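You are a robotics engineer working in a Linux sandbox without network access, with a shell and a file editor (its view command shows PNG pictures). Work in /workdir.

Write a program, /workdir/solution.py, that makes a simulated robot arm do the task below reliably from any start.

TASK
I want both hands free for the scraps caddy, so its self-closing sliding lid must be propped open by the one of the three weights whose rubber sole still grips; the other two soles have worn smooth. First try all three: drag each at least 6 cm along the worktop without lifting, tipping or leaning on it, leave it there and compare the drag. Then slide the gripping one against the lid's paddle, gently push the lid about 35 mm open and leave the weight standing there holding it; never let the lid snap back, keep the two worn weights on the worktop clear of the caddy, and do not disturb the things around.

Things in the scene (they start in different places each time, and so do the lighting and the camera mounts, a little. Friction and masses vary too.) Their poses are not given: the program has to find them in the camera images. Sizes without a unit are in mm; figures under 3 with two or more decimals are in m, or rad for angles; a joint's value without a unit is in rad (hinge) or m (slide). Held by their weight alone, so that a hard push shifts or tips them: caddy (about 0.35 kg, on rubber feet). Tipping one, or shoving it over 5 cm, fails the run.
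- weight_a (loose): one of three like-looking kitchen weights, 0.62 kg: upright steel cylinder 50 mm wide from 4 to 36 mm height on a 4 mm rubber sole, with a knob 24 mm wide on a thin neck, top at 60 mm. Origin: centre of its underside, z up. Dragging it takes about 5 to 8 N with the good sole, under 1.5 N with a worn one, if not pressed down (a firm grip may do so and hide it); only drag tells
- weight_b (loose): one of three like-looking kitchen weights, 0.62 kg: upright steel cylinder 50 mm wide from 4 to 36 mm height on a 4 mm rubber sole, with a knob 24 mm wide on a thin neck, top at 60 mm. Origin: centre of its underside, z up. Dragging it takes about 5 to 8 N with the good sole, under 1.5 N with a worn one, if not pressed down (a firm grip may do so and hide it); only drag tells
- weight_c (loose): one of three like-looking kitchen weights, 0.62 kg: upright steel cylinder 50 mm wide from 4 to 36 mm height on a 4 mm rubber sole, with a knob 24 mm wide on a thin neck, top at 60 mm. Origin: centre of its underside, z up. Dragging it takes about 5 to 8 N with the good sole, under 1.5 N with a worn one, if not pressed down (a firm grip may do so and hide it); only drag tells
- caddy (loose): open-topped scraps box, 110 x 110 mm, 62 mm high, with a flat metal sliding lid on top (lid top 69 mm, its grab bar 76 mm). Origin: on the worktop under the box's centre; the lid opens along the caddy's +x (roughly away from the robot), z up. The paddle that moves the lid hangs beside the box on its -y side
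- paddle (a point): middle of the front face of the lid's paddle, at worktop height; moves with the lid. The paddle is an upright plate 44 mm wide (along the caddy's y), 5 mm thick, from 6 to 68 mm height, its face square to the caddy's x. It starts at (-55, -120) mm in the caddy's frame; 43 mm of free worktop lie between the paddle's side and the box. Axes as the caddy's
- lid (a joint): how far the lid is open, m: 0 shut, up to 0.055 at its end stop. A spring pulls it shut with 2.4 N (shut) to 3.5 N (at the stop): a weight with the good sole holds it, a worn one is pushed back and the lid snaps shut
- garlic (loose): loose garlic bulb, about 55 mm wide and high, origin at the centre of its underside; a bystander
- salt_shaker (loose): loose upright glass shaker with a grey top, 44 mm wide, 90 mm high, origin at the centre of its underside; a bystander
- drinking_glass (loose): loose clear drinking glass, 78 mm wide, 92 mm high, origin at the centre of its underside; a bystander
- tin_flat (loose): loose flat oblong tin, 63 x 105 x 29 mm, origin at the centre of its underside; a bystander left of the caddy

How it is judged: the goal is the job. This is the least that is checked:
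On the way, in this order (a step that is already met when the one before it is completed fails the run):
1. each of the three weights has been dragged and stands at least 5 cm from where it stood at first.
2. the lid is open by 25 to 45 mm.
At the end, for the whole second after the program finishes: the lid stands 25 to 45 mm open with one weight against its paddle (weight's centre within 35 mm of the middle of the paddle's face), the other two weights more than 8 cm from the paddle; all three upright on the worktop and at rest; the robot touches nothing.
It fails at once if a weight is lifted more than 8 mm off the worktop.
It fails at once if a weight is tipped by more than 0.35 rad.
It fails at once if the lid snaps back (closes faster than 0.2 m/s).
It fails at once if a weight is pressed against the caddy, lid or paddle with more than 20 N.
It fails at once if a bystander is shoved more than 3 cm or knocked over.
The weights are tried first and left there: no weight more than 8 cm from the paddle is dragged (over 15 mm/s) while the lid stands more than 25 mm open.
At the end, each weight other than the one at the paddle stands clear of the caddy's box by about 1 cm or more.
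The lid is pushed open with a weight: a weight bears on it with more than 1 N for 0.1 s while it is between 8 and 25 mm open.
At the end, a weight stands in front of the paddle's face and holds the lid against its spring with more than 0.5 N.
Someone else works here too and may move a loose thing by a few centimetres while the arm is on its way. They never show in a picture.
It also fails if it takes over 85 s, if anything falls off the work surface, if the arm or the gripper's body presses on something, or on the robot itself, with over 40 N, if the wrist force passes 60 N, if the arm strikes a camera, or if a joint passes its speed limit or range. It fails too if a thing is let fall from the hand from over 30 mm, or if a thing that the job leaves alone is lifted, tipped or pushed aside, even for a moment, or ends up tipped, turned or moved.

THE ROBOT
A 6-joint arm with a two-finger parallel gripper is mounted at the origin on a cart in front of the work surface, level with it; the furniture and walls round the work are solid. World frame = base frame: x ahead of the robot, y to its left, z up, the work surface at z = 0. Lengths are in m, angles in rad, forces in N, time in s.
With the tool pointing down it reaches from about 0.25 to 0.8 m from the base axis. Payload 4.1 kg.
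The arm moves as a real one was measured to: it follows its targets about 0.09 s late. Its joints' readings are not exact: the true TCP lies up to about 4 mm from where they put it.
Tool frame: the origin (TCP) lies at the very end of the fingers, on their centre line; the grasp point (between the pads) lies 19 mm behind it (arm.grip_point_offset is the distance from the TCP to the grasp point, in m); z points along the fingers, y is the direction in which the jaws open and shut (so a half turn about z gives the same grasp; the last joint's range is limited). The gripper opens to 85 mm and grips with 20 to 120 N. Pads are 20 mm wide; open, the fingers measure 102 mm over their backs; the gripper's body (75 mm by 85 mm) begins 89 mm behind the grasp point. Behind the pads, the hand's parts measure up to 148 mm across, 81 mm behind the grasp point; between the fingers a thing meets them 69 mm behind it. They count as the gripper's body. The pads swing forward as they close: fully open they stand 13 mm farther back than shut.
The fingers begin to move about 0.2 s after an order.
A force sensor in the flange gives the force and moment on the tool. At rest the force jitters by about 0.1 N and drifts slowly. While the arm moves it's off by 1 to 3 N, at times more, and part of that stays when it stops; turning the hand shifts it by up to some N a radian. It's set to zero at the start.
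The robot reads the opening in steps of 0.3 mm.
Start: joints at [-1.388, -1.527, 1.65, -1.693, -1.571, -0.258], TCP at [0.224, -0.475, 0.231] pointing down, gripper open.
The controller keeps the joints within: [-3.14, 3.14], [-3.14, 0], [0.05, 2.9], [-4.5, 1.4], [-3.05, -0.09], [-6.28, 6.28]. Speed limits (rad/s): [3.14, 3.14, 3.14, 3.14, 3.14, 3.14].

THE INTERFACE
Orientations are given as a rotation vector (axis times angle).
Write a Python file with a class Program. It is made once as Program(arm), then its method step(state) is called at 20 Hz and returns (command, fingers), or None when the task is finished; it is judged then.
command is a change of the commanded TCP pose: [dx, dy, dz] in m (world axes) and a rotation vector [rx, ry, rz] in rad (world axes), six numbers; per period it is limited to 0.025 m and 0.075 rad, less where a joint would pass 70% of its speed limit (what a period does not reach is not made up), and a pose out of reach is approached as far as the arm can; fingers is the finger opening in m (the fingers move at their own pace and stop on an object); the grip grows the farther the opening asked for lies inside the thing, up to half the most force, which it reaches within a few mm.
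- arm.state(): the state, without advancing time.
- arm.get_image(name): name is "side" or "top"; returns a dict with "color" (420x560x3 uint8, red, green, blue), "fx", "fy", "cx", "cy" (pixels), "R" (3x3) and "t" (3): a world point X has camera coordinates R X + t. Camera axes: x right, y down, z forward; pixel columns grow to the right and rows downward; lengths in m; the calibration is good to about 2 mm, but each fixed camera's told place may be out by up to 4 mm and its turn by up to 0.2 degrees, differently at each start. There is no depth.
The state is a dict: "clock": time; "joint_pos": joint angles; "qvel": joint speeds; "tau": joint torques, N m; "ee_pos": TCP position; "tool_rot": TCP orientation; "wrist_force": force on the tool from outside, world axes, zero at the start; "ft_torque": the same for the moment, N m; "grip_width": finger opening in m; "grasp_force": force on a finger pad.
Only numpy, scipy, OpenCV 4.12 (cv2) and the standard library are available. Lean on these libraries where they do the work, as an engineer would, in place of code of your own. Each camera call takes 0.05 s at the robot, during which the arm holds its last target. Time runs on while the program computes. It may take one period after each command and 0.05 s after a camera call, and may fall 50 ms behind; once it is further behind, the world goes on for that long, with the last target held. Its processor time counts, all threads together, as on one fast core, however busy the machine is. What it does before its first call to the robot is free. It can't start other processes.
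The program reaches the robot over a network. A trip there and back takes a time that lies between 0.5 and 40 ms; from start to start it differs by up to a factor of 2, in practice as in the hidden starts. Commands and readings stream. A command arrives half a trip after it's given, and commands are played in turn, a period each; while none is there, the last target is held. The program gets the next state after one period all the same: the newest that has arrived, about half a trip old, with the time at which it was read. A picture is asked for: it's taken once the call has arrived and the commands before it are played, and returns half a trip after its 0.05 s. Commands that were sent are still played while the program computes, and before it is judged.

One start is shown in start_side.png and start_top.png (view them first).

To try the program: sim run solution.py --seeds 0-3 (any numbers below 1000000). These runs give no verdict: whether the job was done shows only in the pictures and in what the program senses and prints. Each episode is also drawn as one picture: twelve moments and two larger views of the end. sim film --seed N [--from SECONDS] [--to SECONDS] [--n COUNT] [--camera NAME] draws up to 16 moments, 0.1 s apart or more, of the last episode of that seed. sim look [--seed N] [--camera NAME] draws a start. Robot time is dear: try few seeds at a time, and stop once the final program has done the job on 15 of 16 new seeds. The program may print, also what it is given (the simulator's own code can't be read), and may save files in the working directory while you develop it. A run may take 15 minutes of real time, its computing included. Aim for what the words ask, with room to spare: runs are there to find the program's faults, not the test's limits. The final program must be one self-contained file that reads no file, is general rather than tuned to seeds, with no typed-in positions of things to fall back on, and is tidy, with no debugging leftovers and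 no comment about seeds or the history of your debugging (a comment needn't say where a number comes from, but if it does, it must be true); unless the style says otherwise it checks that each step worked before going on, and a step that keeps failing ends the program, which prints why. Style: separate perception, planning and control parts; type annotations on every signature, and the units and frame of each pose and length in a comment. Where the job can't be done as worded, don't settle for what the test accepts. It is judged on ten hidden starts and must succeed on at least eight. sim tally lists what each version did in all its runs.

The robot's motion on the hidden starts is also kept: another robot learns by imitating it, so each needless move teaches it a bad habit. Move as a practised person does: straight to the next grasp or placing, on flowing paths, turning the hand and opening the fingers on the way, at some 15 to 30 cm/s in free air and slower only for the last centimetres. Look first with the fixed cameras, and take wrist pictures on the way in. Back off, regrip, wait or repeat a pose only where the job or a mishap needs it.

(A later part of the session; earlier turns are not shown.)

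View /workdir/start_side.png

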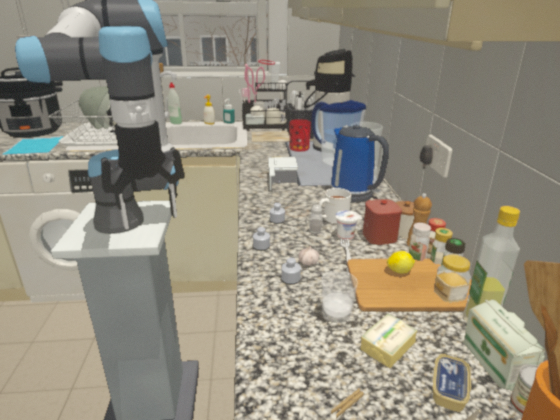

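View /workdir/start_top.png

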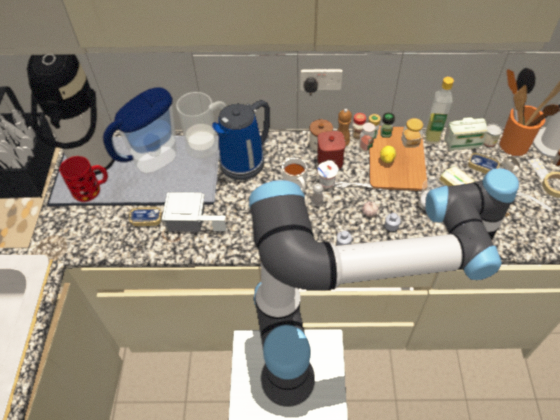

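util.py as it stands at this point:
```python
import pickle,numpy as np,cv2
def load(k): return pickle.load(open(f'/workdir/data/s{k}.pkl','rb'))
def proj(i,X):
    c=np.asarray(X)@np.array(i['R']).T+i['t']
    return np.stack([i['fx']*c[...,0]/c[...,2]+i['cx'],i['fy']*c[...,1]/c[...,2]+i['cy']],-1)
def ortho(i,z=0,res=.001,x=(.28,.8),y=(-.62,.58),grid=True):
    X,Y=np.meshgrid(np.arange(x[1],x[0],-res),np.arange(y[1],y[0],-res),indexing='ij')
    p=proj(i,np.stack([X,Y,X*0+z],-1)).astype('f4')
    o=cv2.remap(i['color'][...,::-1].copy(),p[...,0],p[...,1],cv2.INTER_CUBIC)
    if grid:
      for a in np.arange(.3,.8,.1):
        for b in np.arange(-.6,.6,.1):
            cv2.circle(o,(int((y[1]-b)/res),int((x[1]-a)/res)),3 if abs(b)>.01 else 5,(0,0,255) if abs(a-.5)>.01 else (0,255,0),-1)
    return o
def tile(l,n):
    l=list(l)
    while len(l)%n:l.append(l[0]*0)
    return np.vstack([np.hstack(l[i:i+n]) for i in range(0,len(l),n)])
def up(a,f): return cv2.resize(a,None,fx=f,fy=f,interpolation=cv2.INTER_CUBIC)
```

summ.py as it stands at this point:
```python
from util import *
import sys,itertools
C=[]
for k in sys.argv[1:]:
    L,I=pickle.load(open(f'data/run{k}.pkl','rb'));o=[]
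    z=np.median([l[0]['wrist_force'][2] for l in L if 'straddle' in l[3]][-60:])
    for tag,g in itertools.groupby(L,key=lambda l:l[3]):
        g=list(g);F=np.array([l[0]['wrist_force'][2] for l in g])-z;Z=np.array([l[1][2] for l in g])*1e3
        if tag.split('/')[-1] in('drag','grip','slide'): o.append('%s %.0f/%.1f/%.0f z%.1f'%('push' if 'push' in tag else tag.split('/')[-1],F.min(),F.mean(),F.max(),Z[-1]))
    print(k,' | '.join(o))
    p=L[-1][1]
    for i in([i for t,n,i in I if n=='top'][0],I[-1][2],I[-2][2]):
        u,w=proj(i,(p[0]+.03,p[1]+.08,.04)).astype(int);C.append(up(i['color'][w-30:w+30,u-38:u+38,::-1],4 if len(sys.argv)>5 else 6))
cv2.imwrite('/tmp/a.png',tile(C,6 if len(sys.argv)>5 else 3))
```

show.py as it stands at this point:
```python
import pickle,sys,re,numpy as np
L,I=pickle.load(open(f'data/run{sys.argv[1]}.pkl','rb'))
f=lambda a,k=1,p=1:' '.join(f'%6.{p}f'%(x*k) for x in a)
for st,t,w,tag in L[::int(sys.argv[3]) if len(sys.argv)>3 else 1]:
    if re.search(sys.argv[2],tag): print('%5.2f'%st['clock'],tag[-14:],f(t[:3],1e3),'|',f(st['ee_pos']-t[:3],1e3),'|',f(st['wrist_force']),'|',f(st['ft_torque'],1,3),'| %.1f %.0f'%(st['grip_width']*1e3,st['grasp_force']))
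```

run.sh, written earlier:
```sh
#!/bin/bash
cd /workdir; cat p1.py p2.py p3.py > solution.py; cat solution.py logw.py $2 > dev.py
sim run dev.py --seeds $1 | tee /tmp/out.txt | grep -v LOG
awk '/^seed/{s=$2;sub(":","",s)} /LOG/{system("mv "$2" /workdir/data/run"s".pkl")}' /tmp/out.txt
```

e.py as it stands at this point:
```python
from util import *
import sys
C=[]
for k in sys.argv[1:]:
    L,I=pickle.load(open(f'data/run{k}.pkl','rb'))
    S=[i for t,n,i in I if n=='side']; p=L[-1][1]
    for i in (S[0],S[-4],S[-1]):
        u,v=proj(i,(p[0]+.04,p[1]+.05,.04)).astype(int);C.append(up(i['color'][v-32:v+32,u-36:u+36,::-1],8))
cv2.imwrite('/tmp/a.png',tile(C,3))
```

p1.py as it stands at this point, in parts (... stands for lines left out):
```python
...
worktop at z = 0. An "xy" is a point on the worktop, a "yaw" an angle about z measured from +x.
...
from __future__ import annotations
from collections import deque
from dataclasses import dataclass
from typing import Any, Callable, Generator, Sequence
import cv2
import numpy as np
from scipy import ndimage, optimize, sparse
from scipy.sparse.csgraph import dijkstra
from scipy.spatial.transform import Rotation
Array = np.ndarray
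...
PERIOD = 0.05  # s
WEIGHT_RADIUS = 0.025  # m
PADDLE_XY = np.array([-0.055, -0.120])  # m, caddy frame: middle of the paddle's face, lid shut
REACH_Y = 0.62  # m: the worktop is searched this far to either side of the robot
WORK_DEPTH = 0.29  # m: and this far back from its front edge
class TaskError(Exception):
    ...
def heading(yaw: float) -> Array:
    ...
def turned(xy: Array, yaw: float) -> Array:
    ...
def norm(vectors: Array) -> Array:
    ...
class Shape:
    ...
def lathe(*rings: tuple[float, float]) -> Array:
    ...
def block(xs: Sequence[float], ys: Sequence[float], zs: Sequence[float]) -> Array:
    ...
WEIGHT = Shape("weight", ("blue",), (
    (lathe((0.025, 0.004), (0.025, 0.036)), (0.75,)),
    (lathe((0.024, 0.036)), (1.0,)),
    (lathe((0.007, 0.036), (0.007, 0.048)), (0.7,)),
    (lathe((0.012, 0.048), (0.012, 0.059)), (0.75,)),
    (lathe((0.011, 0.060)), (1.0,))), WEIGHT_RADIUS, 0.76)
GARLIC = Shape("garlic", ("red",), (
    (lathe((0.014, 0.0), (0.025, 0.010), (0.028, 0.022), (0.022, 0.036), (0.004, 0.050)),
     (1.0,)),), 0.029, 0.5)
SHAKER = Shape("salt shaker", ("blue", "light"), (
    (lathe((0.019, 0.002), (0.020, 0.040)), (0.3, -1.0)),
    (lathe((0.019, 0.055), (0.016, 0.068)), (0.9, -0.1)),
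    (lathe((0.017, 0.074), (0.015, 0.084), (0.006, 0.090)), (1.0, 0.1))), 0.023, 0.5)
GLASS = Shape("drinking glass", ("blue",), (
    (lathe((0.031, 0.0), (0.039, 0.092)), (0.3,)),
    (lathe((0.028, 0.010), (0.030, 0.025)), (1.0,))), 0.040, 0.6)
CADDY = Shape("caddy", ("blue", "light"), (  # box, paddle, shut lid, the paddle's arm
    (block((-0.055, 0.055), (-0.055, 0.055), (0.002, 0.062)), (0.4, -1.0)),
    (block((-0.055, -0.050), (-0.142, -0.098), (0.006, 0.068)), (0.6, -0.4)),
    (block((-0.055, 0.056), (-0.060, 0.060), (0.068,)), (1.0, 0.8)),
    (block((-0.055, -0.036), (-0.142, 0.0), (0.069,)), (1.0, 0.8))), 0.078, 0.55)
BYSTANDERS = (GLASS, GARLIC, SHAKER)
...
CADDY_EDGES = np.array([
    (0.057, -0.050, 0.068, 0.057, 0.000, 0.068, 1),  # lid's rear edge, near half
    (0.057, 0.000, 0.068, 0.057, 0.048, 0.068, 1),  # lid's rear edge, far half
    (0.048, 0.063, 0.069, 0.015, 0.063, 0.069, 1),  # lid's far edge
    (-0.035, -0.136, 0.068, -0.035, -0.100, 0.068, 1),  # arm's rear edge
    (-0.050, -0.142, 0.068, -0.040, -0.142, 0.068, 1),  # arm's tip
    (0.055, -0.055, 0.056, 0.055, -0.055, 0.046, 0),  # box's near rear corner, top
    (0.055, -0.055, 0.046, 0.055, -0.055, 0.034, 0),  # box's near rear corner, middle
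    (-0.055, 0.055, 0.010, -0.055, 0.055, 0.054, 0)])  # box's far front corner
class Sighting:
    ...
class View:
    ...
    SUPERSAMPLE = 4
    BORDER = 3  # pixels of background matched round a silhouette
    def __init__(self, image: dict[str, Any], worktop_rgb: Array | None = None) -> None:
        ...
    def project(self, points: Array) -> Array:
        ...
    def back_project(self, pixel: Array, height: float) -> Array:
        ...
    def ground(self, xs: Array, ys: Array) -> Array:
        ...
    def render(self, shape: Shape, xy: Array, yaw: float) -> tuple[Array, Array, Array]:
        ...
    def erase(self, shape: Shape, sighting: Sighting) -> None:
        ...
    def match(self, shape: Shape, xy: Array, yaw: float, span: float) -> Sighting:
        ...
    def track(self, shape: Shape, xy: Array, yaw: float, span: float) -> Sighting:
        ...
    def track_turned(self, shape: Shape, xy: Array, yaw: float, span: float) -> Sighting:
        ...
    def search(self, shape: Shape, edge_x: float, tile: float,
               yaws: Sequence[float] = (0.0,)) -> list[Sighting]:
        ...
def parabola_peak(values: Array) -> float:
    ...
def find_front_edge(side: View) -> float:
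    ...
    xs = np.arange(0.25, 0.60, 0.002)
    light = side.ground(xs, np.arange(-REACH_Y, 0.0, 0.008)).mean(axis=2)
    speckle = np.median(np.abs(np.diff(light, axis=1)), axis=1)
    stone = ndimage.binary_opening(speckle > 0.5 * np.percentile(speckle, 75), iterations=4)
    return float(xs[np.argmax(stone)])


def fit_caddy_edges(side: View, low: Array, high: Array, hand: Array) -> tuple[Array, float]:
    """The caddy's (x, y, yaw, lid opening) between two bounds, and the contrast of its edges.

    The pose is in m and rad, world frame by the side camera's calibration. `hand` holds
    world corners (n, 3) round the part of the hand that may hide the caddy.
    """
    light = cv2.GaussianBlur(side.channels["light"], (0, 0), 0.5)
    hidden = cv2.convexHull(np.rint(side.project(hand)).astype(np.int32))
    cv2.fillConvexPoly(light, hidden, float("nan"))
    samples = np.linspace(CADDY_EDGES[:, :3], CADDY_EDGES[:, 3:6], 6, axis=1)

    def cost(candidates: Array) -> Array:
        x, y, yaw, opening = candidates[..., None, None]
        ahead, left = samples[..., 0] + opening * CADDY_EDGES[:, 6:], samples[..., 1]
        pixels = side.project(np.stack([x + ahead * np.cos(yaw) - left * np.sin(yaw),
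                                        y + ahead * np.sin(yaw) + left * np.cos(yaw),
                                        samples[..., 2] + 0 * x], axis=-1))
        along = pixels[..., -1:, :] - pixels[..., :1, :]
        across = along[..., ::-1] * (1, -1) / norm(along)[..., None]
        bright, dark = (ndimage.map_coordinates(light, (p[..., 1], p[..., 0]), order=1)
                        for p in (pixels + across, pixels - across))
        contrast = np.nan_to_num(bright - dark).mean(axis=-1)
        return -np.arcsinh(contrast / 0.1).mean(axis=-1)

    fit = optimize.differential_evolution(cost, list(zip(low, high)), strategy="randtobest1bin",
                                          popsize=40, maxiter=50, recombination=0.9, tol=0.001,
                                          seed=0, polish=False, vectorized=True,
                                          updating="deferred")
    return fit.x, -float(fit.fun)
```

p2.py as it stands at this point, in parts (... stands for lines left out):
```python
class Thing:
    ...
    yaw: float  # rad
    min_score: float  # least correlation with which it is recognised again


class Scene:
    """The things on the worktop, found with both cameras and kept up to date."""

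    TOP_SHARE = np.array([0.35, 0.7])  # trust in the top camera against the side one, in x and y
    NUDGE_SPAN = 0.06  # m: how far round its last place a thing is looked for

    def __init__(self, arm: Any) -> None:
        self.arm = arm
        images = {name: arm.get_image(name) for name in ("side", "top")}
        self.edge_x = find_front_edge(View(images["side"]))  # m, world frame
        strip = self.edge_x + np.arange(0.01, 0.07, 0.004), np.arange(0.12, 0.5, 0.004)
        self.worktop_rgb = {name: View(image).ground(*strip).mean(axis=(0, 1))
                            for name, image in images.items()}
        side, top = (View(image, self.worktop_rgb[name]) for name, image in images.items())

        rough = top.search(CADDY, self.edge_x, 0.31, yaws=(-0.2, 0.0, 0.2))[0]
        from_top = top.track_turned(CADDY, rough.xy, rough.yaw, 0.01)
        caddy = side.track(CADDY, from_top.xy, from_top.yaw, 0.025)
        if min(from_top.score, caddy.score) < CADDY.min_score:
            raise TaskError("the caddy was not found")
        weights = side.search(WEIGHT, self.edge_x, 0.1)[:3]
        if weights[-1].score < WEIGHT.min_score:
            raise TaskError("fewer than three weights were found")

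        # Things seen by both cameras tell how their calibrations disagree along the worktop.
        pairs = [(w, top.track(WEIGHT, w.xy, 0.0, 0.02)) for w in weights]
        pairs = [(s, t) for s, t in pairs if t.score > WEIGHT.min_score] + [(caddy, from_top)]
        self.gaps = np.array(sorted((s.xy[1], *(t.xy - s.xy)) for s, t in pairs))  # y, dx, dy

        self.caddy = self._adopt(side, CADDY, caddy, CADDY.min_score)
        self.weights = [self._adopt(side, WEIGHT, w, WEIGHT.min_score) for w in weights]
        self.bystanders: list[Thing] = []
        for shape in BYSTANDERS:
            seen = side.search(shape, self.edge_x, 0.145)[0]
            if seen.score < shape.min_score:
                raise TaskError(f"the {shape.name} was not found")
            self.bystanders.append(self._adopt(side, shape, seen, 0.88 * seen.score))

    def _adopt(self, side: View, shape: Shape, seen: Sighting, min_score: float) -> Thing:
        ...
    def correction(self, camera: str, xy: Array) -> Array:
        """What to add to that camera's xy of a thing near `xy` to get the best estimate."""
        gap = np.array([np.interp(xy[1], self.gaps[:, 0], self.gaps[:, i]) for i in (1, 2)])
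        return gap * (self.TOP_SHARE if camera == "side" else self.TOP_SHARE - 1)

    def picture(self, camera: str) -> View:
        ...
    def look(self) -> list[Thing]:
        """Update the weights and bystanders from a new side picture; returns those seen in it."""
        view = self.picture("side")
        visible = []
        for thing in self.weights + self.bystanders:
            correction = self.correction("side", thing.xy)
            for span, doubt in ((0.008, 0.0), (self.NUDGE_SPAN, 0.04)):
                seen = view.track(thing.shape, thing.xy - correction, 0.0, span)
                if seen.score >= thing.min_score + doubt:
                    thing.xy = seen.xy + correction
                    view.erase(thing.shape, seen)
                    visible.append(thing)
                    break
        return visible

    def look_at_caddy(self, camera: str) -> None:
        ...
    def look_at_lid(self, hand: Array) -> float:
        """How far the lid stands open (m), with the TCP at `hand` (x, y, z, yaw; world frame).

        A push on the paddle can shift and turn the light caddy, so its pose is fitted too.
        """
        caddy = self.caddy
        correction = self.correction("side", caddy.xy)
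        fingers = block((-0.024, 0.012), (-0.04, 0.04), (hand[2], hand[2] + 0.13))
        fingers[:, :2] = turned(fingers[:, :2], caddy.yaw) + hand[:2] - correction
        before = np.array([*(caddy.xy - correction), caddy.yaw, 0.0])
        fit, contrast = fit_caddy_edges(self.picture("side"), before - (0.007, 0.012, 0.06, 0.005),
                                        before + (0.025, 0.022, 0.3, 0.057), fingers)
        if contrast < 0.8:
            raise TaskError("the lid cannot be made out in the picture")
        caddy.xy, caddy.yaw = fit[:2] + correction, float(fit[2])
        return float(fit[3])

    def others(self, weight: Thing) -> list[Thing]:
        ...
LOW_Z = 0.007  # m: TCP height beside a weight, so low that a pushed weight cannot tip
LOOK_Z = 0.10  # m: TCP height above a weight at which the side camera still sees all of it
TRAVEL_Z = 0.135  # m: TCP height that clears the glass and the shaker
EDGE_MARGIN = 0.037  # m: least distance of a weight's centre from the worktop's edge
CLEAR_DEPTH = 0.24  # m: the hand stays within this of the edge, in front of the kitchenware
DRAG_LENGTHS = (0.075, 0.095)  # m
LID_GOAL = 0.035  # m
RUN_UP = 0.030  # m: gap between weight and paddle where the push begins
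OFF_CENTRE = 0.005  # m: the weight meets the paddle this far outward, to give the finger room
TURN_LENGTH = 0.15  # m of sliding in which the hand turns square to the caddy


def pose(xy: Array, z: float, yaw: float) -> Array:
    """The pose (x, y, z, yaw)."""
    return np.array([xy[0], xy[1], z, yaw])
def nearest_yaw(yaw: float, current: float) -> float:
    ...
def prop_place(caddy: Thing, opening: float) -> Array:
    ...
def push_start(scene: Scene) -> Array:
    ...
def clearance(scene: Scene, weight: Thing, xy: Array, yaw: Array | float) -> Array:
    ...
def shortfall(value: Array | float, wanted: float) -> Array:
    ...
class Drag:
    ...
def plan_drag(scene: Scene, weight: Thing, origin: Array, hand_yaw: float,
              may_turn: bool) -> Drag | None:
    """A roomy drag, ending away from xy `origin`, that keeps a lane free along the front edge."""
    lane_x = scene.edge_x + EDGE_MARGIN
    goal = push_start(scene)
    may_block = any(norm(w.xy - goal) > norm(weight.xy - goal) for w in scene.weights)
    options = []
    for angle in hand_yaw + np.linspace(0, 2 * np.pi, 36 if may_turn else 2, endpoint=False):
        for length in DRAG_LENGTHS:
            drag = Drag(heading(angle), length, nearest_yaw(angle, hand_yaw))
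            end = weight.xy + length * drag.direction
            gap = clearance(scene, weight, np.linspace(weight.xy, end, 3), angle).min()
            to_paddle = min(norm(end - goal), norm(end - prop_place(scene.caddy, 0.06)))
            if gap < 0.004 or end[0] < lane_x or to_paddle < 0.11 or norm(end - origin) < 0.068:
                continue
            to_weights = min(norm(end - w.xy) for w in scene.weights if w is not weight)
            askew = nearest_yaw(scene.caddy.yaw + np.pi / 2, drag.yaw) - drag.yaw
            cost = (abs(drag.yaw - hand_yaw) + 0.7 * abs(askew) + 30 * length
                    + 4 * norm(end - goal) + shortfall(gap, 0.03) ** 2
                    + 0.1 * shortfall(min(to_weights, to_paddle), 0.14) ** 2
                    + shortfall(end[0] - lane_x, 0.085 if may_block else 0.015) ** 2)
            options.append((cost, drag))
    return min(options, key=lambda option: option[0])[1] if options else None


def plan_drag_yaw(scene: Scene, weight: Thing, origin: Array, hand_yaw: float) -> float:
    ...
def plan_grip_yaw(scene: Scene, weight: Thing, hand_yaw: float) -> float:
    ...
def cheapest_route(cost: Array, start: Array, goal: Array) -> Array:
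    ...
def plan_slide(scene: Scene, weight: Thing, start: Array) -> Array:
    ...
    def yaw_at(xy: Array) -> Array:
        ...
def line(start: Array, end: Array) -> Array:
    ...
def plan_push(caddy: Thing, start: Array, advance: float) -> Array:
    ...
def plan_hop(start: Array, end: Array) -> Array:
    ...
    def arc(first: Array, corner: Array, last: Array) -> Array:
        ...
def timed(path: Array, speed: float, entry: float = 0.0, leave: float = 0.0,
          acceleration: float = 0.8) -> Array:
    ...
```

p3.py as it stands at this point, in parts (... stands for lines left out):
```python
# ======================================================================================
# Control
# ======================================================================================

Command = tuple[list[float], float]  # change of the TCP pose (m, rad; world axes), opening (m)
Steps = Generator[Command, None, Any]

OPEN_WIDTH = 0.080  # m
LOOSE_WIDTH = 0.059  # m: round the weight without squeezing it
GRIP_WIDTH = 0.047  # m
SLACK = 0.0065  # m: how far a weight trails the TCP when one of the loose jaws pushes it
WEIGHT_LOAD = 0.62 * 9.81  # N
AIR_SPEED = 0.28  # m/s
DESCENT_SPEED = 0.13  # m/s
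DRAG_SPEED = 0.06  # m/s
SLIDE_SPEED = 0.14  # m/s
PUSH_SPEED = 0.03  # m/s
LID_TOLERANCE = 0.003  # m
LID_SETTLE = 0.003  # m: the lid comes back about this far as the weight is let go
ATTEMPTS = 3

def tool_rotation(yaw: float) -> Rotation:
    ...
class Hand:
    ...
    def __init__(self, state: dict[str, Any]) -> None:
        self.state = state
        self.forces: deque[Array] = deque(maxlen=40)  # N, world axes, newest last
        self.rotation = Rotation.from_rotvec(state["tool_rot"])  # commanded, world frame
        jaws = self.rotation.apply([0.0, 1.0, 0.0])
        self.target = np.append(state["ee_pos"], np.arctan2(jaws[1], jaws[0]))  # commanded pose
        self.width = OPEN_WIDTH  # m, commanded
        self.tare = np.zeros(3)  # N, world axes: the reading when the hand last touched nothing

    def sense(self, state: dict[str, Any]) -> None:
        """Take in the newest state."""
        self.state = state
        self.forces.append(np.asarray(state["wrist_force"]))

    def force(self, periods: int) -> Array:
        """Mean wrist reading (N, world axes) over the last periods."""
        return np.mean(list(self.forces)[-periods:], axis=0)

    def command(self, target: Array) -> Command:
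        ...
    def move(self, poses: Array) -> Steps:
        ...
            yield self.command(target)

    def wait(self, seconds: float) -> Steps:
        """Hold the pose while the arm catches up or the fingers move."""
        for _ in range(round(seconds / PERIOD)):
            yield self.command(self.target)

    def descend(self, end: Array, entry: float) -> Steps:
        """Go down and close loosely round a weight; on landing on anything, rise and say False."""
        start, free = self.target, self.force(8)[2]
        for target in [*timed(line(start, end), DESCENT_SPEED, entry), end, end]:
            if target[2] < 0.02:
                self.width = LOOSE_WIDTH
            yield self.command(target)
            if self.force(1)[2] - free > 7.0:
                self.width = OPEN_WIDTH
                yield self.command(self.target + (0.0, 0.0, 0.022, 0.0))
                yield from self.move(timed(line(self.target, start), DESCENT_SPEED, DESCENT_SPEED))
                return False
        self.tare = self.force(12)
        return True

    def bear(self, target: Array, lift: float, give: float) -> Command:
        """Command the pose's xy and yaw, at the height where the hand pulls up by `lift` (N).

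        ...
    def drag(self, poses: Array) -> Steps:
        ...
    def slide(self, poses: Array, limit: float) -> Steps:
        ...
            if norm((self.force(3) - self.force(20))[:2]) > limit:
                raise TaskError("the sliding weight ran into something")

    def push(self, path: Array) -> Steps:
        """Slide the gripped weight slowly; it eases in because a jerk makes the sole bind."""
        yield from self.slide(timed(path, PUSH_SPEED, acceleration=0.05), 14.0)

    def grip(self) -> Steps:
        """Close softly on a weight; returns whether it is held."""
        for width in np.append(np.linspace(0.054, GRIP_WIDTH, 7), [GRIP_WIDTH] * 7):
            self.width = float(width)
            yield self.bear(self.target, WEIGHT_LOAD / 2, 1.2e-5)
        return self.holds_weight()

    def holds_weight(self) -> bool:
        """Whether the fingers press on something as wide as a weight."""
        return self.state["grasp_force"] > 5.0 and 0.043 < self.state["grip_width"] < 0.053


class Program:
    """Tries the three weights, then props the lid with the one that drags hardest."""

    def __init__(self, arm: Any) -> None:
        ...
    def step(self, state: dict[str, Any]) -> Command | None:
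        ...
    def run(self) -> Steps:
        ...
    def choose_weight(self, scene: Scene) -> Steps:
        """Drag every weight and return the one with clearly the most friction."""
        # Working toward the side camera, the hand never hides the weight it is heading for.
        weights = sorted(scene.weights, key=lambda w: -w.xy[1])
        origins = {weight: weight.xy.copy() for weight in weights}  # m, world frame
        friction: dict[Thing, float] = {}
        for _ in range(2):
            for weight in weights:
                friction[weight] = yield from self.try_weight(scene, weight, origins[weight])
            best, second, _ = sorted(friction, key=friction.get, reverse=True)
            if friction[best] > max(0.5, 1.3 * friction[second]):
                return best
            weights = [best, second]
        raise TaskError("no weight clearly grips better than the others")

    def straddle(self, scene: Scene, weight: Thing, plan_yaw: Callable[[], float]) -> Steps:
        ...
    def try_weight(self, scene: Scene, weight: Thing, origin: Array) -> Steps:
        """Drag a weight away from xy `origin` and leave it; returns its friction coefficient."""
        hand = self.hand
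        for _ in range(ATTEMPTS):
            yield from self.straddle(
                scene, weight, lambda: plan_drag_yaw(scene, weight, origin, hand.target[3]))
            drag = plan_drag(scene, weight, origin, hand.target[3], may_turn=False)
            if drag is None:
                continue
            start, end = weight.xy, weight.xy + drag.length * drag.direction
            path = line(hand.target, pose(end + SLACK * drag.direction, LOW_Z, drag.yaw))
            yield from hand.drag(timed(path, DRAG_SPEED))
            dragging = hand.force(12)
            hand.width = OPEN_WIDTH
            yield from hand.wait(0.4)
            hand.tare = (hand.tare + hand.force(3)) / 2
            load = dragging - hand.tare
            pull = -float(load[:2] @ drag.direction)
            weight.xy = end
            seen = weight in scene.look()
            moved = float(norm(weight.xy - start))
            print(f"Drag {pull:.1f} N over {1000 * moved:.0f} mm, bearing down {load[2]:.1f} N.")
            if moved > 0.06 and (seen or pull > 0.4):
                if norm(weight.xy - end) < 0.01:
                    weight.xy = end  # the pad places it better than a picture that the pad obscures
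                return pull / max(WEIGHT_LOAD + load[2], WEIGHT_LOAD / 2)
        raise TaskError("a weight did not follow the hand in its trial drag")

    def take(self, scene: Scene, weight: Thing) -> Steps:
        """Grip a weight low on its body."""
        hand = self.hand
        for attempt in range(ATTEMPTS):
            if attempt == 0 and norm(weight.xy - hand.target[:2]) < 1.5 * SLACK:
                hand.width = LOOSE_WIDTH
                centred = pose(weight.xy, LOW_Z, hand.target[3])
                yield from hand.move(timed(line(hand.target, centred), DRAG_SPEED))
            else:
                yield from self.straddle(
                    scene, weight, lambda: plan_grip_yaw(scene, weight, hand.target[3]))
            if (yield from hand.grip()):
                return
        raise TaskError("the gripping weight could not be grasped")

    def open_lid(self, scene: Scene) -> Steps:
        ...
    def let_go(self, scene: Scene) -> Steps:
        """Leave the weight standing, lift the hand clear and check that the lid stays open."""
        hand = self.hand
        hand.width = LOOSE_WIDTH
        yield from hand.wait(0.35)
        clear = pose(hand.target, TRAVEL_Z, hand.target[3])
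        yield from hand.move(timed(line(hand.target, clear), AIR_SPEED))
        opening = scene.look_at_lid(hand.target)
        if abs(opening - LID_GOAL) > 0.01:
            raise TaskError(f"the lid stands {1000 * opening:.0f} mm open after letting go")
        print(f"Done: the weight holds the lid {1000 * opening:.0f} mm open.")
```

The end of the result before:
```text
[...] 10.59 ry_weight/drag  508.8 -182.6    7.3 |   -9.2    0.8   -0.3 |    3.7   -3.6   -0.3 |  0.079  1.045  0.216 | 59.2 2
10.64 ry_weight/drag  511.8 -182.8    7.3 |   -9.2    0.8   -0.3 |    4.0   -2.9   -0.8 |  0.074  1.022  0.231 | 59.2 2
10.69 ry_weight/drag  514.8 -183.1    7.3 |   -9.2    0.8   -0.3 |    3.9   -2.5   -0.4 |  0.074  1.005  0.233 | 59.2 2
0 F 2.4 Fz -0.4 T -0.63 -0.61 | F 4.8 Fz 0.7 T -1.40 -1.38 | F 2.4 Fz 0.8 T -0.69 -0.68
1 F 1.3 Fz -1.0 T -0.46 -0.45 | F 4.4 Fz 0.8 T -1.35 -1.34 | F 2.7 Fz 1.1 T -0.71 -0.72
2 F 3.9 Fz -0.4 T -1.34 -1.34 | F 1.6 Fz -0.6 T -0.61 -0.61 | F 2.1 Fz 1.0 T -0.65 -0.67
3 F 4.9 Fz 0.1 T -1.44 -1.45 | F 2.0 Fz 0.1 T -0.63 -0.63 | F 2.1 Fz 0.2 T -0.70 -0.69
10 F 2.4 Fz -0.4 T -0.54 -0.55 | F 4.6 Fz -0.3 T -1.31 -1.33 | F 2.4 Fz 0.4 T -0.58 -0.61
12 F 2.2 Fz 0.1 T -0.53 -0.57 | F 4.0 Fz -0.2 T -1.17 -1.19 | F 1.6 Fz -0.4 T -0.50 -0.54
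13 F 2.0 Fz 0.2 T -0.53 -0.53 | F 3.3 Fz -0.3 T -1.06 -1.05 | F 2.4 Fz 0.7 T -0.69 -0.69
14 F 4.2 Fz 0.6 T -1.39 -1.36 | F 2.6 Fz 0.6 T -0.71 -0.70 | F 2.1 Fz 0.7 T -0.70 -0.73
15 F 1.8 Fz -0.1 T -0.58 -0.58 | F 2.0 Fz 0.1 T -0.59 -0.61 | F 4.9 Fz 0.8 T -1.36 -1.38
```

```bash
cd /workdir; cat > ce.py <<'E'
from util import *
exec(open('p1.py').read()+open('p2.py').read())
import sys,itertools
class A:
    def __init__(s,d):s.d=d
    def get_image(s,n):return s.d[n]
for k in sys.argv[1:]:
    L,I=pickle.load(open(f'data/run{k}.pkl','rb'));sc=Scene(A({'side':I[0][2],'top':I[1][2]}));G=[(t,list(g)) for t,g in itertools.groupby(L,key=lambda l:l[3])];o=[]
    for j,(t,g) in enumerate(G):
        if t.endswith('/drag'):
            d=g[-1][1][:2]-g[0][1][:2];d/=norm(d);T0=np.mean([l[0]['ft_torque'] for l in G[j-1][1][-10:-3]],0)
            p=[l[0]['ee_pos'][:2]-d*(l[0]['grip_width']-.048)/2 for l in g];c=[norm(l[0]['ft_torque']-T0)>.3 for l in g].index(True)
            q=(p[c]+p[max(c-1,0)])/2;h=G[j-1][1][-1][1][:2];w=min(sc.weights,key=lambda w:norm(w.xy-h))
            o.append('d(%.1f %.1f) first %+.0f hover %+.0f corr %+.0f'%(*d,(q-w.xy)@d*1e3,(q-h)@d*1e3,sc.correction('side',h)@d*1e3))
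    print(k,' | '.join(o),(sc.gaps[:,1:]*1e3).round().tolist())
E
python3 ce.py 0 1 2 3 10 11 12 13 14 15
```

```text
0 d(0.6 0.8) first -2 hover -0 corr +1 | d(0.1 1.0) first -3 hover -0 corr -1 | d(0.3 1.0) first -2 hover -0 corr -1 [[4.0, -1.0], [4.0, -1.0], [5.0, 1.0]]
1 d(0.6 0.8) first -7 hover -7 corr +5 | d(0.1 1.0) first -7 hover -7 corr +6 | d(-0.3 1.0) first -8 hover -7 corr +7 [[-7.0, 10.0], [-7.0, 9.0], [-7.0, 15.0]]
2 d(0.3 -1.0) first +6 hover +5 corr +2 | d(0.4 -0.9) first +2 hover +3 corr +4 | d(-0.7 0.7) first -17 hover +2 corr -2 [[4.0, -3.0], [5.0, -5.0], [6.0, 0.0]]
3 d(0.4 0.9) first -16 hover -9 corr +4 | d(0.7 0.7) first +6 hover +2 corr +1 | d(0.6 0.8) first -1 hover +2 corr +1 [[2.0, 2.0], [-3.0, 14.0]]
10 d(0.7 0.7) first -6 hover -6 corr -2 | d(0.6 0.8) first -4 hover -3 corr -4 | d(0.6 0.8) first -5 hover -5 corr -2 [[1.0, -4.0], [-0.0, -6.0], [1.0, 2.0]]
11  [[-9.0, 3.0]]
12 d(0.1 -1.0) first +5 hover +3 corr -3 | d(0.6 -0.8) first +4 hover +2 corr +2 | d(0.4 -0.9) first +4 hover +3 corr +2 [[5.0, -1.0], [7.0, 13.0]]
13 d(0.4 -0.9) first +22 hover +3 corr +3 | d(1.0 -0.1) first -1 hover -0 corr +2 | d(-1.0 0.1) first +0 hover -0 corr -3 [[6.0, -5.0], [6.0, 0.0]]
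14 d(0.7 0.7) first -4 hover -3 corr +8 | d(0.3 1.0) first -6 hover -6 corr +8 | d(-0.7 -0.7) first +1 hover -0 corr -6 [[1.0, 11.0], [1.0, 12.0], [-0.0, 24.0]]
15 d(0.3 -1.0) first +7 hover +5 corr -6 | d(0.4 -0.9) first +3 hover +2 corr -3 | d(-0.3 -1.0) first +3 hover +2 corr -3 [[-0.0, 4.0], [-2.0, 17.0]]
```

```bash
cd /workdir; python3 - <<'E'
def rep(s,a,b):
    assert a in s,a
    return s.replace(a,b)
s=open('p1.py').read()
a=s.index("def fit_caddy_edges");b=s.index("    samples = np.lin")
s=s[:a]+'''def fit_caddy_edges(side: View, low: Array, high: Array, tcp: Array) -> tuple[Array, float]:
    """The caddy's (x, y, yaw, lid opening) between two bounds, and the contrast of its edges.

    `tcp` (x, y, z) is at or above the weight that touches the paddle. All is in m and rad,
    world frame by the side camera's calibration.
    """
    light = cv2.GaussianBlur(side.channels["light"], (0, 0), 0.5)
    fingers = side.project(tcp + block((-0.028, 0.014), (-0.04, 0.04), (0.0, 0.13)))
    cv2.fillConvexPoly(light, cv2.convexHull(np.rint(fingers).astype(np.int32)), float("nan"))
'''+s[b:]
s=rep(s,'''        return -np.arcsinh(contrast / 0.1).mean(axis=-1)
''','''        weight_to_paddle = (PADDLE_XY[0] + opening - WEIGHT_RADIUS
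                            - (tcp[0] - x) * np.cos(yaw) - (tcp[1] - y) * np.sin(yaw)).ravel()
        misfit = np.maximum(np.abs(weight_to_paddle) - 0.006, 0.0) / 0.02
        return misfit - np.arcsinh(contrast / 0.1).mean(axis=-1)
''')
open('p1.py','w').write(s)

s=open('p2.py').read()
s=rep(s,"[0.35, 0.7]","[0.35, 0.5]")
s=rep(s,"OFF_CENTRE = 0.005","OFF_CENTRE = 0.002")
s=rep(s,'''        fingers = block((-0.024, 0.012), (-0.04, 0.04), (hand[2], hand[2] + 0.13))
        fingers[:, :2] = turned(fingers[:, :2], caddy.yaw) + hand[:2] - correction
''','''        tcp = hand[:3] - (*correction, 0.0)
''')
s=rep(s,"0.057), fingers)","0.057), tcp)");s=rep(s,"contrast < 0.8","contrast < 0.6")
s=rep(s,"# y, dx, dy\n","# y, dx, dy\n        self.bias = np.zeros(2)  # m, world axes: from where things are seen to where they are felt\n")
s=rep(s,'''        return gap * (self.TOP_SHARE if camera == "side" else self.TOP_SHARE - 1)
''','''        return self.bias + gap * (self.TOP_SHARE if camera == "side" else self.TOP_SHARE - 1)

    def recalibrate(self, error: Array) -> None:
        """Learn from a weight that was felt `error` (m, world xy) away from where it was seen."""
        shift = 0.6 * error
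        self.bias = self.bias + shift
        for thing in (self.caddy, *self.weights, *self.bystanders):
            thing.xy = thing.xy + shift
''')
s=rep(s,"                    thing.xy = seen.xy + correction\n","                    if np.any(np.abs(seen.xy + correction - thing.xy) > self.SCATTER):\n                        thing.xy = seen.xy + correction\n")
s=rep(s,"looked for\n","looked for\n    SCATTER = np.array([0.004, 0.009])  # m, world x and y: a lesser shift may be just a shadow\n")
s=rep(s,"0.7 * abs(askew)","1.2 * askew ** 2")
open('p2.py','w').write(s)

s=open('p3.py').read()
s=rep(s,"OPEN_WIDTH = 0.080","OPEN_WIDTH = 0.082")
s=rep(s,'''SLACK = 0.0065  # m: how far a weight trails the TCP when one of the loose jaws pushes it
''','''SLACK = (LOOSE_WIDTH - GRIP_WIDTH) / 2  # m: how far a weight trails the TCP in the loose jaws
SENSOR_LEVER = 0.29  # m: from the wrist sensor down to where a pad pushes a weight
''')
s=rep(s,"DRAG_SPEED = 0.06","DRAG_SPEED = 0.07")
s=rep(s,'''        self.forces: deque[Array] = deque(maxlen=40)  # N, world axes, newest last
''','''        self.forces: deque[Array] = deque(maxlen=40)  # N on the fingers, world axes, newest last
''')
s=rep(s,'''        """Take in the newest state."""''','''        """Take in the newest state; the moment tells sideways force with the least noise."""''')
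s=rep(s,'''        self.forces.append(np.asarray(state["wrist_force"]))''','''        moment = np.asarray(state["ft_torque"]) / SENSOR_LEVER
        self.forces.append(np.array([-moment[1], moment[0], state["wrist_force"][2]]))''')
s=rep(s,"Mean wrist reading (N","Mean force reading (N")
a=s.index("    def descend");b=s.index("    def bear")
s=s[:a]+'''    def descend(self, end: Array, entry: float) -> Steps:
        """Go down to a pose from speed `entry` (m/s); on landing on anything, rise and fail."""
        start, free = self.target, self.force(8)[2]
        for target in timed(line(start, end), DESCENT_SPEED, entry):
            yield self.command(target)
            if self.force(1)[2] - free > 8.0:
                yield self.command(self.target + (0.0, 0.0, 0.022, 0.0))  # undoes the arm's lag
                yield from self.move(timed(line(self.target, start), DESCENT_SPEED, DESCENT_SPEED))
                return False
        self.tare = self.force(14)
        return True

'''+s[b:]
a=s.index("    def drag(");b=s.index("    def slide")
s=s[:a]+'''    def drag(self, end: Array, direction: Array) -> Steps:
        """Close the jaws loosely and ease a weight along the unit xy `direction` to xy `end`.

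        Returns the xy at which the weight stood when the pad met it, or None if none was felt.
        """
        path = line(self.target, pose(end + SLACK * direction, LOW_Z, self.target[3]))
        met_at, pad_at = None, None
        for target in timed(path, DRAG_SPEED, acceleration=0.07):
            self.width = max(LOOSE_WIDTH, self.width - 0.003)
            yield self.bear(target, 0.0, 2.5e-5)
            if met_at is None and (self.tare - self.force(1))[:2] @ direction > 1.0:
                met_at = pad_at
            play = (self.state["grip_width"] - GRIP_WIDTH) / 2
            pad_at = self.state["ee_pos"][:2] - play * direction
            if norm((self.force(3) - self.tare)[:2]) > 22.0:
                raise TaskError("a weight was blocked during its trial drag")
        return met_at

'''+s[b:]
a=s.index("    def grip(");b=s.index("    def holds_weight")
s=s[:a]+'''    def grip(self) -> Steps:
        """Close softly on a weight, centring the hand on it; returns whether it is held."""
        jaws = np.append(heading(self.target[3]), 0.0)
        for width in (*np.arange(self.width - 0.006, 0.056, -0.005),
                      *np.linspace(0.054, GRIP_WIDTH, 6), *[GRIP_WIDTH] * 7):
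            self.width = float(width)
            aside = np.clip(6e-5 * (self.force(1) - self.tare) @ jaws, -0.001, 0.001)
            yield self.bear(self.target + np.append(aside * jaws, 0.0), WEIGHT_LOAD / 2, 1e-5)
        return self.holds_weight()

'''+s[b:]
a=s.index("            start, end = weight.xy,");b=s.index('        raise TaskError("a weight did not')
s=s[:a]+'''            start, end = weight.xy, weight.xy + drag.length * drag.direction
            met_at = yield from hand.drag(end, drag.direction)
            load = hand.force(12) - hand.tare
            pull = -float(load[:2] @ drag.direction)
            hand.width = OPEN_WIDTH
            yield from hand.wait(0.3)
            if met_at is not None and norm(met_at - start) < 0.015:
                scene.recalibrate(met_at - start)
                start = met_at
            weight.xy = end
            seen = weight in scene.look()
            moved = float(norm(weight.xy - start))
            if moved > 0.06 and (seen or pull > 0.4):
                print(f"A weight dragged with {pull:.1f} N over {1000 * moved:.0f} mm.")
                return pull / max(WEIGHT_LOAD + load[2], WEIGHT_LOAD / 2)
'''+s[b:]
s=rep(s,"max(0.5, 1.3","max(0.45, 1.3")
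s=rep(s,'''                hand.width = LOOSE_WIDTH
                centred''','''                centred''')
open('p3.py','w').write(s)
E
cat >> logw.py <<'E'
_rc=Scene.recalibrate
def _rc2(s,e): print('  felt',_r(e),end=' ');_rc(s,e)
Scene.recalibrate=_rc2
_fe=fit_caddy_edges
def fit_caddy_edges(*a):
    r=_fe(*a);print('  c=%.2f'%r[1],end='');return r
E
cat > mc.py <<'E'
exec(open('p1.py').read()+open('p2.py').read())
import collections
rng=np.random.default_rng(0);U=rng.uniform;cnt=collections.Counter();G=[];E=[];DG=[];T=[];AS=[];BAD=[]
for n in range(300):
    sc=Scene.__new__(Scene);sc.edge_x=.384
    th=lambda s,x,y,a=0:Thing(s,np.array([U(*x),U(*y)]),a,0)
    sc.weights=[th(WEIGHT,(.44,.525),y) for y in((-.04,0),(-.2,-.17),(-.375,-.34))]
    sc.bystanders=[th(GLASS,(.5,.62),(-.52,-.47)),th(GARLIC,(.57,.63),(-.285,-.255)),th(SHAKER,(.575,.63),(-.14,-.095))]
    sc.caddy=th(CADDY,(.54,.56),(.26,.35),U(-.03,.2));O=[w.xy.copy() for w in sc.weights]
    if n%2: sc.weights[rng.integers(3)].xy+=U(.015,.035)*heading(U(0,6.3))
    yaw=-2.7;t=0
    try:
        for w,o in zip(sc.weights,O):
            d=plan_drag(sc,w,o,yaw,True)
            if d is None: raise TaskError('nodrag')
            e=w.xy+d.length*d.direction;DG.append(clearance(sc,w,np.linspace(w.xy,e,5),d.yaw).min());w.xy=e;t+=abs(d.yaw-yaw);yaw=d.yaw;AS.append(abs(d.direction[0]))
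    except TaskError as e: cnt[str(e)]+=1;continue
    T.append(t)
    for w in sc.weights:
        y=yaw if w is sc.weights[2] else plan_grip_yaw(sc,w,yaw)
        try: p=plan_slide(sc,w,pose(w.xy,0,y));G.append(clearance(sc,w,p[:,:2],p[:,3]).min());E.append(p[:,0].min()-.384)
        except TaskError as e: cnt[str(e)]+=1;G.append(0)
        if G[-1]<.01: print(np.round(O,3).tolist(),[w.xy.round(3).tolist() for w in sc.weights],sc.weights.index(w),round(G[-1],3))
print(cnt)
for n,a in(('slide',G),('edge',E),('drag',DG),('turn',T),('askew',AS)):print(n,np.percentile(a,[0,1,5,50,80,95,100]).round(3))
E
python3 mc.py; ./run.sh 11; ./run.sh 13-14;  python3 summ.py 11 13 14
```

```text
[[0.481, -0.007], [0.491, -0.18], [0.518, -0.373]] [[0.513, -0.075], [0.531, -0.276], [0.45, -0.341]] 1 0.008
[[0.525, -0.026], [0.455, -0.188], [0.504, -0.36]] [[0.544, 0.047], [0.489, -0.118], [0.523, -0.287]] 2 0.01
[[0.504, -0.014], [0.502, -0.198], [0.47, -0.357]] [[0.482, 0.052], [0.508, -0.123], [0.476, -0.282]] 1 0.004
[[0.504, -0.014], [0.502, -0.198], [0.47, -0.357]] [[0.482, 0.052], [0.508, -0.123], [0.476, -0.282]] 2 0.004
[[0.507, -0.021], [0.502, -0.183], [0.523, -0.36]] [[0.476, -0.09], [0.517, -0.256], [0.455, -0.392]] 1 0
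[[0.507, -0.021], [0.502, -0.183], [0.523, -0.36]] [[0.476, -0.09], [0.517, -0.256], [0.455, -0.392]] 2 0
[[0.518, -0.028], [0.509, -0.197], [0.518, -0.348]] [[0.538, -0.101], [0.477, -0.13], [0.495, -0.265]] 2 0.006
[[0.513, -0.008], [0.48, -0.183], [0.478, -0.373]] [[0.479, -0.067], [0.512, -0.251], [0.446, -0.441]] 1 0.008
[[0.513, -0.008], [0.48, -0.183], [0.478, -0.373]] [[0.479, -0.067], [0.512, -0.251], [0.446, -0.441]] 2 0
[[0.523, -0.037], [0.469, -0.187], [0.481, -0.356]] [[0.478, -0.109], [0.541, -0.206], [0.438, -0.295]] 1 0
[[0.523, -0.037], [0.469, -0.187], [0.481, -0.356]] [[0.478, -0.109], [0.541, -0.206], [0.438, -0.295]] 2 0
[[0.513, -0.015], [0.505, -0.174], [0.47, -0.361]] [[0.482, -0.083], [0.486, -0.247], [0.502, -0.429]] 1 0.01
[[0.513, -0.015], [0.505, -0.174], [0.47, -0.361]] [[0.482, -0.083], [0.486, -0.247], [0.502, -0.429]] 2 0.01
Counter({'there is no free way to slide the gripping weight to the paddle': 5, 'nodrag': 1})
slide [0.    0.008 0.018 0.028 0.046 0.065 0.092]
edge [0.036 0.04  0.04  0.048 0.064 0.076 0.091]
drag [0.004 0.01  0.02  0.038 0.054 0.067 0.1  ]
turn [0.349 0.698 0.873 1.047 1.571 2.269 3.491]
askew [0.082 0.082 0.082 0.264 0.569 0.816 0.997]
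seed 11: ran (27.09 s, 0.4 s of it while the program computed)
  peaks (forces smoothed over 0.04 s; joint_speed as a share of its limit): {'wrist_N': 17.2, 'joint_speed': 0.44}
  printed:
      felt [3, -7] A weight dragged with 4.7 N over 67 mm.
      7.1 look () MOVED salt shaker [392, 626] [-42, -5]
      felt [1, -2] A weight dragged with 2.2 N over 73 mm.
      felt [1, -2]   14.3 look () MOVED salt shaker [352, 618] [-21, 22]
    A weight dragged with 2.3 N over 73 mm.
      16.3 look () MOVED salt shaker [331, 640] [20, -22]
      W [[495, -237], [546, -79], [471, -432]] B [[572, -508], [603, -268], [351, 619]] C [552, 262, 120] gap 47 edge 72
      c=1.52  23.1 lid 17.2 shift [3, 12] 88 hand in caddy [22, -9]
      c=1.47  24.4 lid 38.1 shift [0, 2] 4 hand in caddy [42, -7]
      c=1.52  25.7 lid 33.8 shift [1, -4] 27 hand in caddy [39, -1]
    Done: the weight holds the lid 34 mm open.
seed 11 drawn, picture: /workdir/pics/film_22_11.png
1 run
seed 13: ran (29.12 s, 0.4 s of it while the program computed)
  peaks (forces smoothed over 0.04 s; joint_speed as a share of its limit): {'wrist_N': 14.88, 'joint_speed': 0.45}; upsets: ['weight_a was moved 32 mm at 2.0 s']
  printed:
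      2.9 look () MOVED weight [513, -1] [-18, -29]
      felt [1, -2] A weight dragged with 1.9 N over 73 mm.
      felt [-3, 0] A weight dragged with 3.8 N over 78 mm.
      felt [-1, 1] A weight dragged with 2.5 N over 73 mm.
      W [[455, -297], [525, -96], [521, -181]] B [[617, -517], [576, -267], [618, -98]] C [554, 333, 76] gap 4 edge 56
      c=1.60  26.4 lid 35.8 shift [1, 2] 11 hand in caddy [35, -3]
      c=1.76  27.7 lid 34.6 shift [0, -2] 6 hand in caddy [35, -1]
    Done: the weight holds the lid 35 mm open.
seed 14: ran (27.07 s, 0.36 s of it while the program computed)
  peaks (forces smoothed over 0.04 s; joint_speed as a share of its limit): {'wrist_N': 18.56, 'joint_speed': 0.3}
  printed:
      felt [-2, -3] A weight dragged with 4.5 N over 78 mm.
      felt [-1, -3] A weight dragged with 2.5 N over 78 mm.
      felt [4, 4] A weight dragged with 2.6 N over 81 mm.
      W [[520, 47], [510, -114], [451, -421]] B [[520, -479], [627, -279], [604, -115]] C [554, 299, 94] gap 60 edge 72
      c=1.51  23.6 lid 31.4 shift [-1, 5] 28 hand in caddy [35, -6]
      c=1.50  24.4 lid 37.6 shift [0, -1] -2 hand in caddy [42, -4]
      c=1.39  25.6 lid 35.4 shift [0, 0] 12 hand in caddy [41, -3]
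    Done: the weight holds the lid 35 mm open.
seed 13 drawn, picture: /workdir/pics/film_24_13.png
seed 14 drawn, picture: /workdir/pics/film_24_14.png
2 run
11 drag -1/0.0/7 z7.0 | drag -2/-0.4/2 z6.8 | drag -2/-0.1/2 z6.8 | grip -1/2.0/10 z7.9 | slide -4/-2.1/-0 z8.5 | push -6/-3.0/11 z8.8 | push -7/-4.5/-3 z8.8
13 drag -1/0.2/2 z6.9 | drag -2/0.3/10 z7.1 | drag -0/0.9/2 z7.4 | grip -0/2.3/12 z7.9 | slide -6/-2.4/0 z8.5 | push -5/-2.7/3 z8.8
14 drag -2/0.3/10 z7.4 | drag -1/0.3/3 z7.3 | drag -1/0.3/4 z7.2 | grip -1/4.0/18 z8.2 | slide -2/-0.5/6 z8.9 | push -5/-2.0/8 z9.4 | push -6/-5.1/-2 z9.4
```

```bash
cd /workdir; python3 show.py 14 'try_weight/drag' 1 | sed -n 7,22p;python3 show.py 14 'grip' 1|tail -12; cat > sh.py <<'E'
from util import *
exec(open('p1.py').read()+open('p2.py').read())
import glob
class A:
    def __init__(s,d):s.d=d
    def get_image(s,n):return s.d[n]
o=View.search
def srch(s,sh,*a,**k):
    r=o(s,sh,*a,**k)
    if sh is SHAKER:
        for x in r[:3]:
            c=[s.match(Shape('',(n,),tuple((p,(v[i],)) for p,v in sh.parts),0,0),x.xy,0,.002).score for i,n in enumerate(sh.channels)]
            print('(%.3f %.3f) %.2f'%(*x.xy,x.score),np.round(c,2),end=' ')
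        print()
    elif sh is WEIGHT: print('%.2f/%.2f'%(r[2].score,r[3].score),end=' ')
    else: print('%.2f/%.2f'%(r[0].score,r[1].score),end=' ')
    return r
View.search=srch
for k in range(8): print(k,end=' ');Scene(A(load(k)))
for f in sorted(glob.glob('data/run??*.pkl')):
    L,I=pickle.load(open(f,'rb'));print(f[8:-4],end=' ');Scene(A({'side':I[0][2],'top':I[1][2]}))
E
python3 sh.py
```

```text
 3.95 ry_weight/drag  477.2  -12.4    6.9 |   -1.5   -2.1   -0.0 |    0.1    0.3   -0.2 | -0.002 -0.002  0.004 | 76.6 0
 4.00 ry_weight/drag  477.9  -11.3    6.9 |   -1.8   -2.5   -0.0 |    0.1    0.2    0.2 |  0.007 -0.009 -0.005 | 73.4 0
 4.05 ry_weight/drag  478.7  -10.2    6.9 |   -2.0   -3.0   -0.0 |    0.2   -0.3    0.0 | -0.008  0.005 -0.012 | 70.6 0
 4.10 ry_weight/drag  479.6   -8.9    6.9 |   -2.3   -3.3   -0.0 |    0.0    0.4   -0.3 |  0.004  0.011  0.003 | 67.5 0
 4.15 ry_weight/drag  480.6   -7.5    6.9 |   -2.6   -3.7   -0.0 |   -0.1    0.0   -0.2 | -0.015  0.003 -0.001 | 64.4 0
 4.20 ry_weight/drag  481.7   -5.9    7.2 |   -3.1   -4.8   -0.2 |   -7.5  -11.0    9.9 | -3.210  2.346 -0.116 | 61.6 6
 4.25 ry_weight/drag  482.8   -4.2    7.3 |   -3.4   -5.8   -0.2 |   -5.1   -6.8    7.1 | -2.255  1.443 -0.056 | 59.5 4
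 4.30 ry_weight/drag  484.1   -2.4    7.5 |   -3.6   -6.0   -0.2 |   -4.3   -7.2    4.7 | -2.181  1.397 -0.049 | 59.2 4
 4.35 ry_weight/drag  485.5   -0.4    7.5 |   -3.9   -6.2   -0.2 |   -2.7   -5.5    1.2 | -1.676  1.107 -0.044 | 59.2 3
 4.40 ry_weight/drag  486.9    1.7    7.5 |   -4.2   -6.4   -0.1 |   -3.2   -4.1    0.2 | -1.386  0.925 -0.032 | 59.2 3
 4.45 ry_weight/drag  488.5    4.0    7.5 |   -4.5   -6.7   -0.1 |   -2.1   -3.9    0.2 | -1.251  0.836 -0.030 | 59.2 3
 4.50 ry_weight/drag  490.1    6.3    7.6 |   -4.8   -7.0   -0.1 |   -2.8   -4.0    1.3 | -1.201  0.843 -0.037 | 59.2 2
 4.55 ry_weight/drag  491.9    8.8    7.6 |   -5.1   -7.4   -0.1 |   -2.8   -3.6   -0.0 | -1.215  0.814 -0.011 | 59.2 2
 4.60 ry_weight/drag  493.7   11.5    7.6 |   -5.4   -7.8   -0.1 |   -2.9   -4.0    0.5 | -1.168  0.819 -0.023 | 59.2 2
 4.65 ry_weight/drag  495.7   14.3    7.6 |   -5.6   -8.2   -0.1 |   -2.4   -3.9   -0.6 | -1.138  0.775 -0.026 | 59.2 2
 4.70 ry_weight/drag  497.6   17.1    7.5 |   -5.8   -8.4   -0.1 |   -3.0   -4.6   -1.1 | -1.151  0.804 -0.023 | 59.2 2
18.56 take/grip  519.7   46.6    7.1 |   -0.0    0.0   -0.1 |    1.6    0.3   -0.3 | -0.006  0.013 -0.040 | 78.3 0
18.61 take/grip  519.7   46.6    7.2 |   -0.0    0.0   -0.1 |    1.5    0.1   -0.5 |  0.004  0.005 -0.015 | 72.4 0
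18.66 take/grip  519.7   46.6    7.2 |   -0.0    0.0   -0.1 |    1.3    0.2   -0.3 |  0.013  0.003 -0.018 | 67.5 0
18.71 take/grip  519.7   46.6    7.2 |    0.0    0.0   -0.1 |    1.6    0.1   -0.4 |  0.001  0.009 -0.030 | 62.6 0
18.76 take/grip  519.7   46.6    7.3 |   -0.0    0.0   -0.1 |    1.5    0.3   -0.1 | -0.024  0.012 -0.047 | 57.4 0
18.81 take/grip  519.8   46.1    7.3 |    0.3   -0.4    0.2 |   -0.1   -7.6    5.9 | -2.675  0.359 -0.084 | 52.9 4
18.86 take/grip  519.8   45.5    7.4 |    0.5   -0.2    0.3 |    0.9   -7.7    6.9 | -2.698  0.035 -0.074 | 51.5 4
18.91 take/grip  519.9   44.9    7.5 |    0.6    0.0    0.4 |    0.9   -8.9    7.6 | -3.004  0.054 -0.075 | 50.1 5
18.96 take/grip  519.9   44.5    7.7 |    0.6    0.2    0.4 |   -2.9   -7.0   12.9 | -2.327  0.983 -0.071 | 48.7 17
19.01 take/grip  519.9   44.3    7.9 |    0.6    0.3    0.5 |   -5.6   -3.0   17.6 | -1.208  1.709 -0.066 | 47.7 35
19.06 take/grip  519.9   44.2    8.1 |    0.6    0.2    0.4 |   -2.5   -0.1   12.5 | -0.379  0.936 -0.091 | 47.7 36
19.11 take/grip  519.9   44.2    8.2 |    0.5    0.1    0.3 |   -1.0    1.4    9.1 |  0.138  0.465 -0.069 | 47.7 36
0 0.87/0.59 0.96/0.67 0.88/0.43 0.93/0.55 (0.585 -0.112) 0.73 [0.76 0.76] (0.661 -0.637) 0.46 [0.26 0.69] (0.397 0.626) 0.46 [0.5  0.43] 
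1 0.85/0.60 0.94/0.69 0.85/0.45 0.92/0.56 (0.598 -0.114) 0.66 [0.82 0.62] (0.403 0.616) 0.50 [0.51 0.51] (0.368 0.610) 0.48 [0.38 0.62] 
2 0.88/0.55 0.94/0.67 0.85/0.71 0.94/0.54 (0.604 -0.136) 0.62 [0.58 0.69] (0.704 -0.192) 0.53 [0.62 0.49] (0.396 0.635) 0.48 [0.5  0.45] 
3 0.83/0.55 0.93/0.67 0.89/0.46 0.93/0.55 (0.629 -0.121) 0.72 [0.73 0.71] (0.400 0.602) 0.46 [0.49 0.42] (0.663 -0.638) 0.45 [0.27 0.68] 
4 0.79/0.59 0.94/0.69 0.93/0.46 0.90/0.57 (0.580 -0.115) 0.76 [0.77 0.75] (0.658 -0.638) 0.53 [0.4  0.69] (0.394 0.631) 0.48 [0.57 0.41] 
5 0.83/0.56 0.92/0.68 0.93/0.46 0.76/0.56 (0.608 -0.107) 0.74 [0.73 0.75] (0.660 -0.635) 0.53 [0.4  0.67] (0.399 0.638) 0.44 [0.54 0.41] 
6 0.84/0.57 0.96/0.69 0.89/0.45 0.94/0.55 (0.625 -0.104) 0.68 [0.78 0.61] (0.664 -0.633) 0.50 [0.34 0.7 ] (0.688 0.162) 0.50 [0.4  0.61] 
7 0.84/0.57 0.88/0.69 0.92/0.49 0.91/0.59 (0.584 -0.098) 0.75 [0.73 0.79] (0.586 -0.078) 0.64 [0.73 0.66] (0.659 -0.635) 0.50 [0.35 0.67] 
10 0.87/0.58 0.95/0.69 0.86/0.46 0.93/0.54 (0.620 -0.108) 0.64 [0.79 0.55] (0.396 0.634) 0.51 [0.51 0.54] (0.671 0.167) 0.46 [0.43 0.5 ] 
11 0.83/0.56 0.95/0.72 0.87/0.62 0.92/0.56 (0.394 0.628) 0.51 [0.51 0.54] (0.693 -0.220) 0.47 [0.63 0.36] (0.588 -0.117) 0.47 [0.83 0.26] 
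12 0.84/0.56 0.92/0.69 0.85/0.51 0.94/0.56 (0.621 -0.099) 0.71 [0.73 0.68] (0.625 -0.070) 0.49 [0.58 0.52] (0.394 0.624) 0.45 [0.51 0.41] 
13 0.83/0.58 0.94/0.66 0.76/0.44 0.92/0.64 (0.618 -0.097) 0.73 [0.77 0.7 ] (0.622 -0.074) 0.54 [0.7  0.57] (0.674 0.160) 0.50 [0.42 0.59] 
14 0.83/0.55 0.91/0.70 0.81/0.46 0.92/0.54 (0.603 -0.121) 0.66 [0.79 0.57] (0.396 0.609) 0.50 [0.51 0.49] (0.360 0.607) 0.47 [0.37 0.63] 
15 0.79/0.62 0.94/0.70 0.93/0.50 0.82/0.54 (0.614 -0.104) 0.72 [0.76 0.69] (0.660 -0.637) 0.50 [0.37 0.66] (0.399 0.616) 0.46 [0.54 0.41]
```

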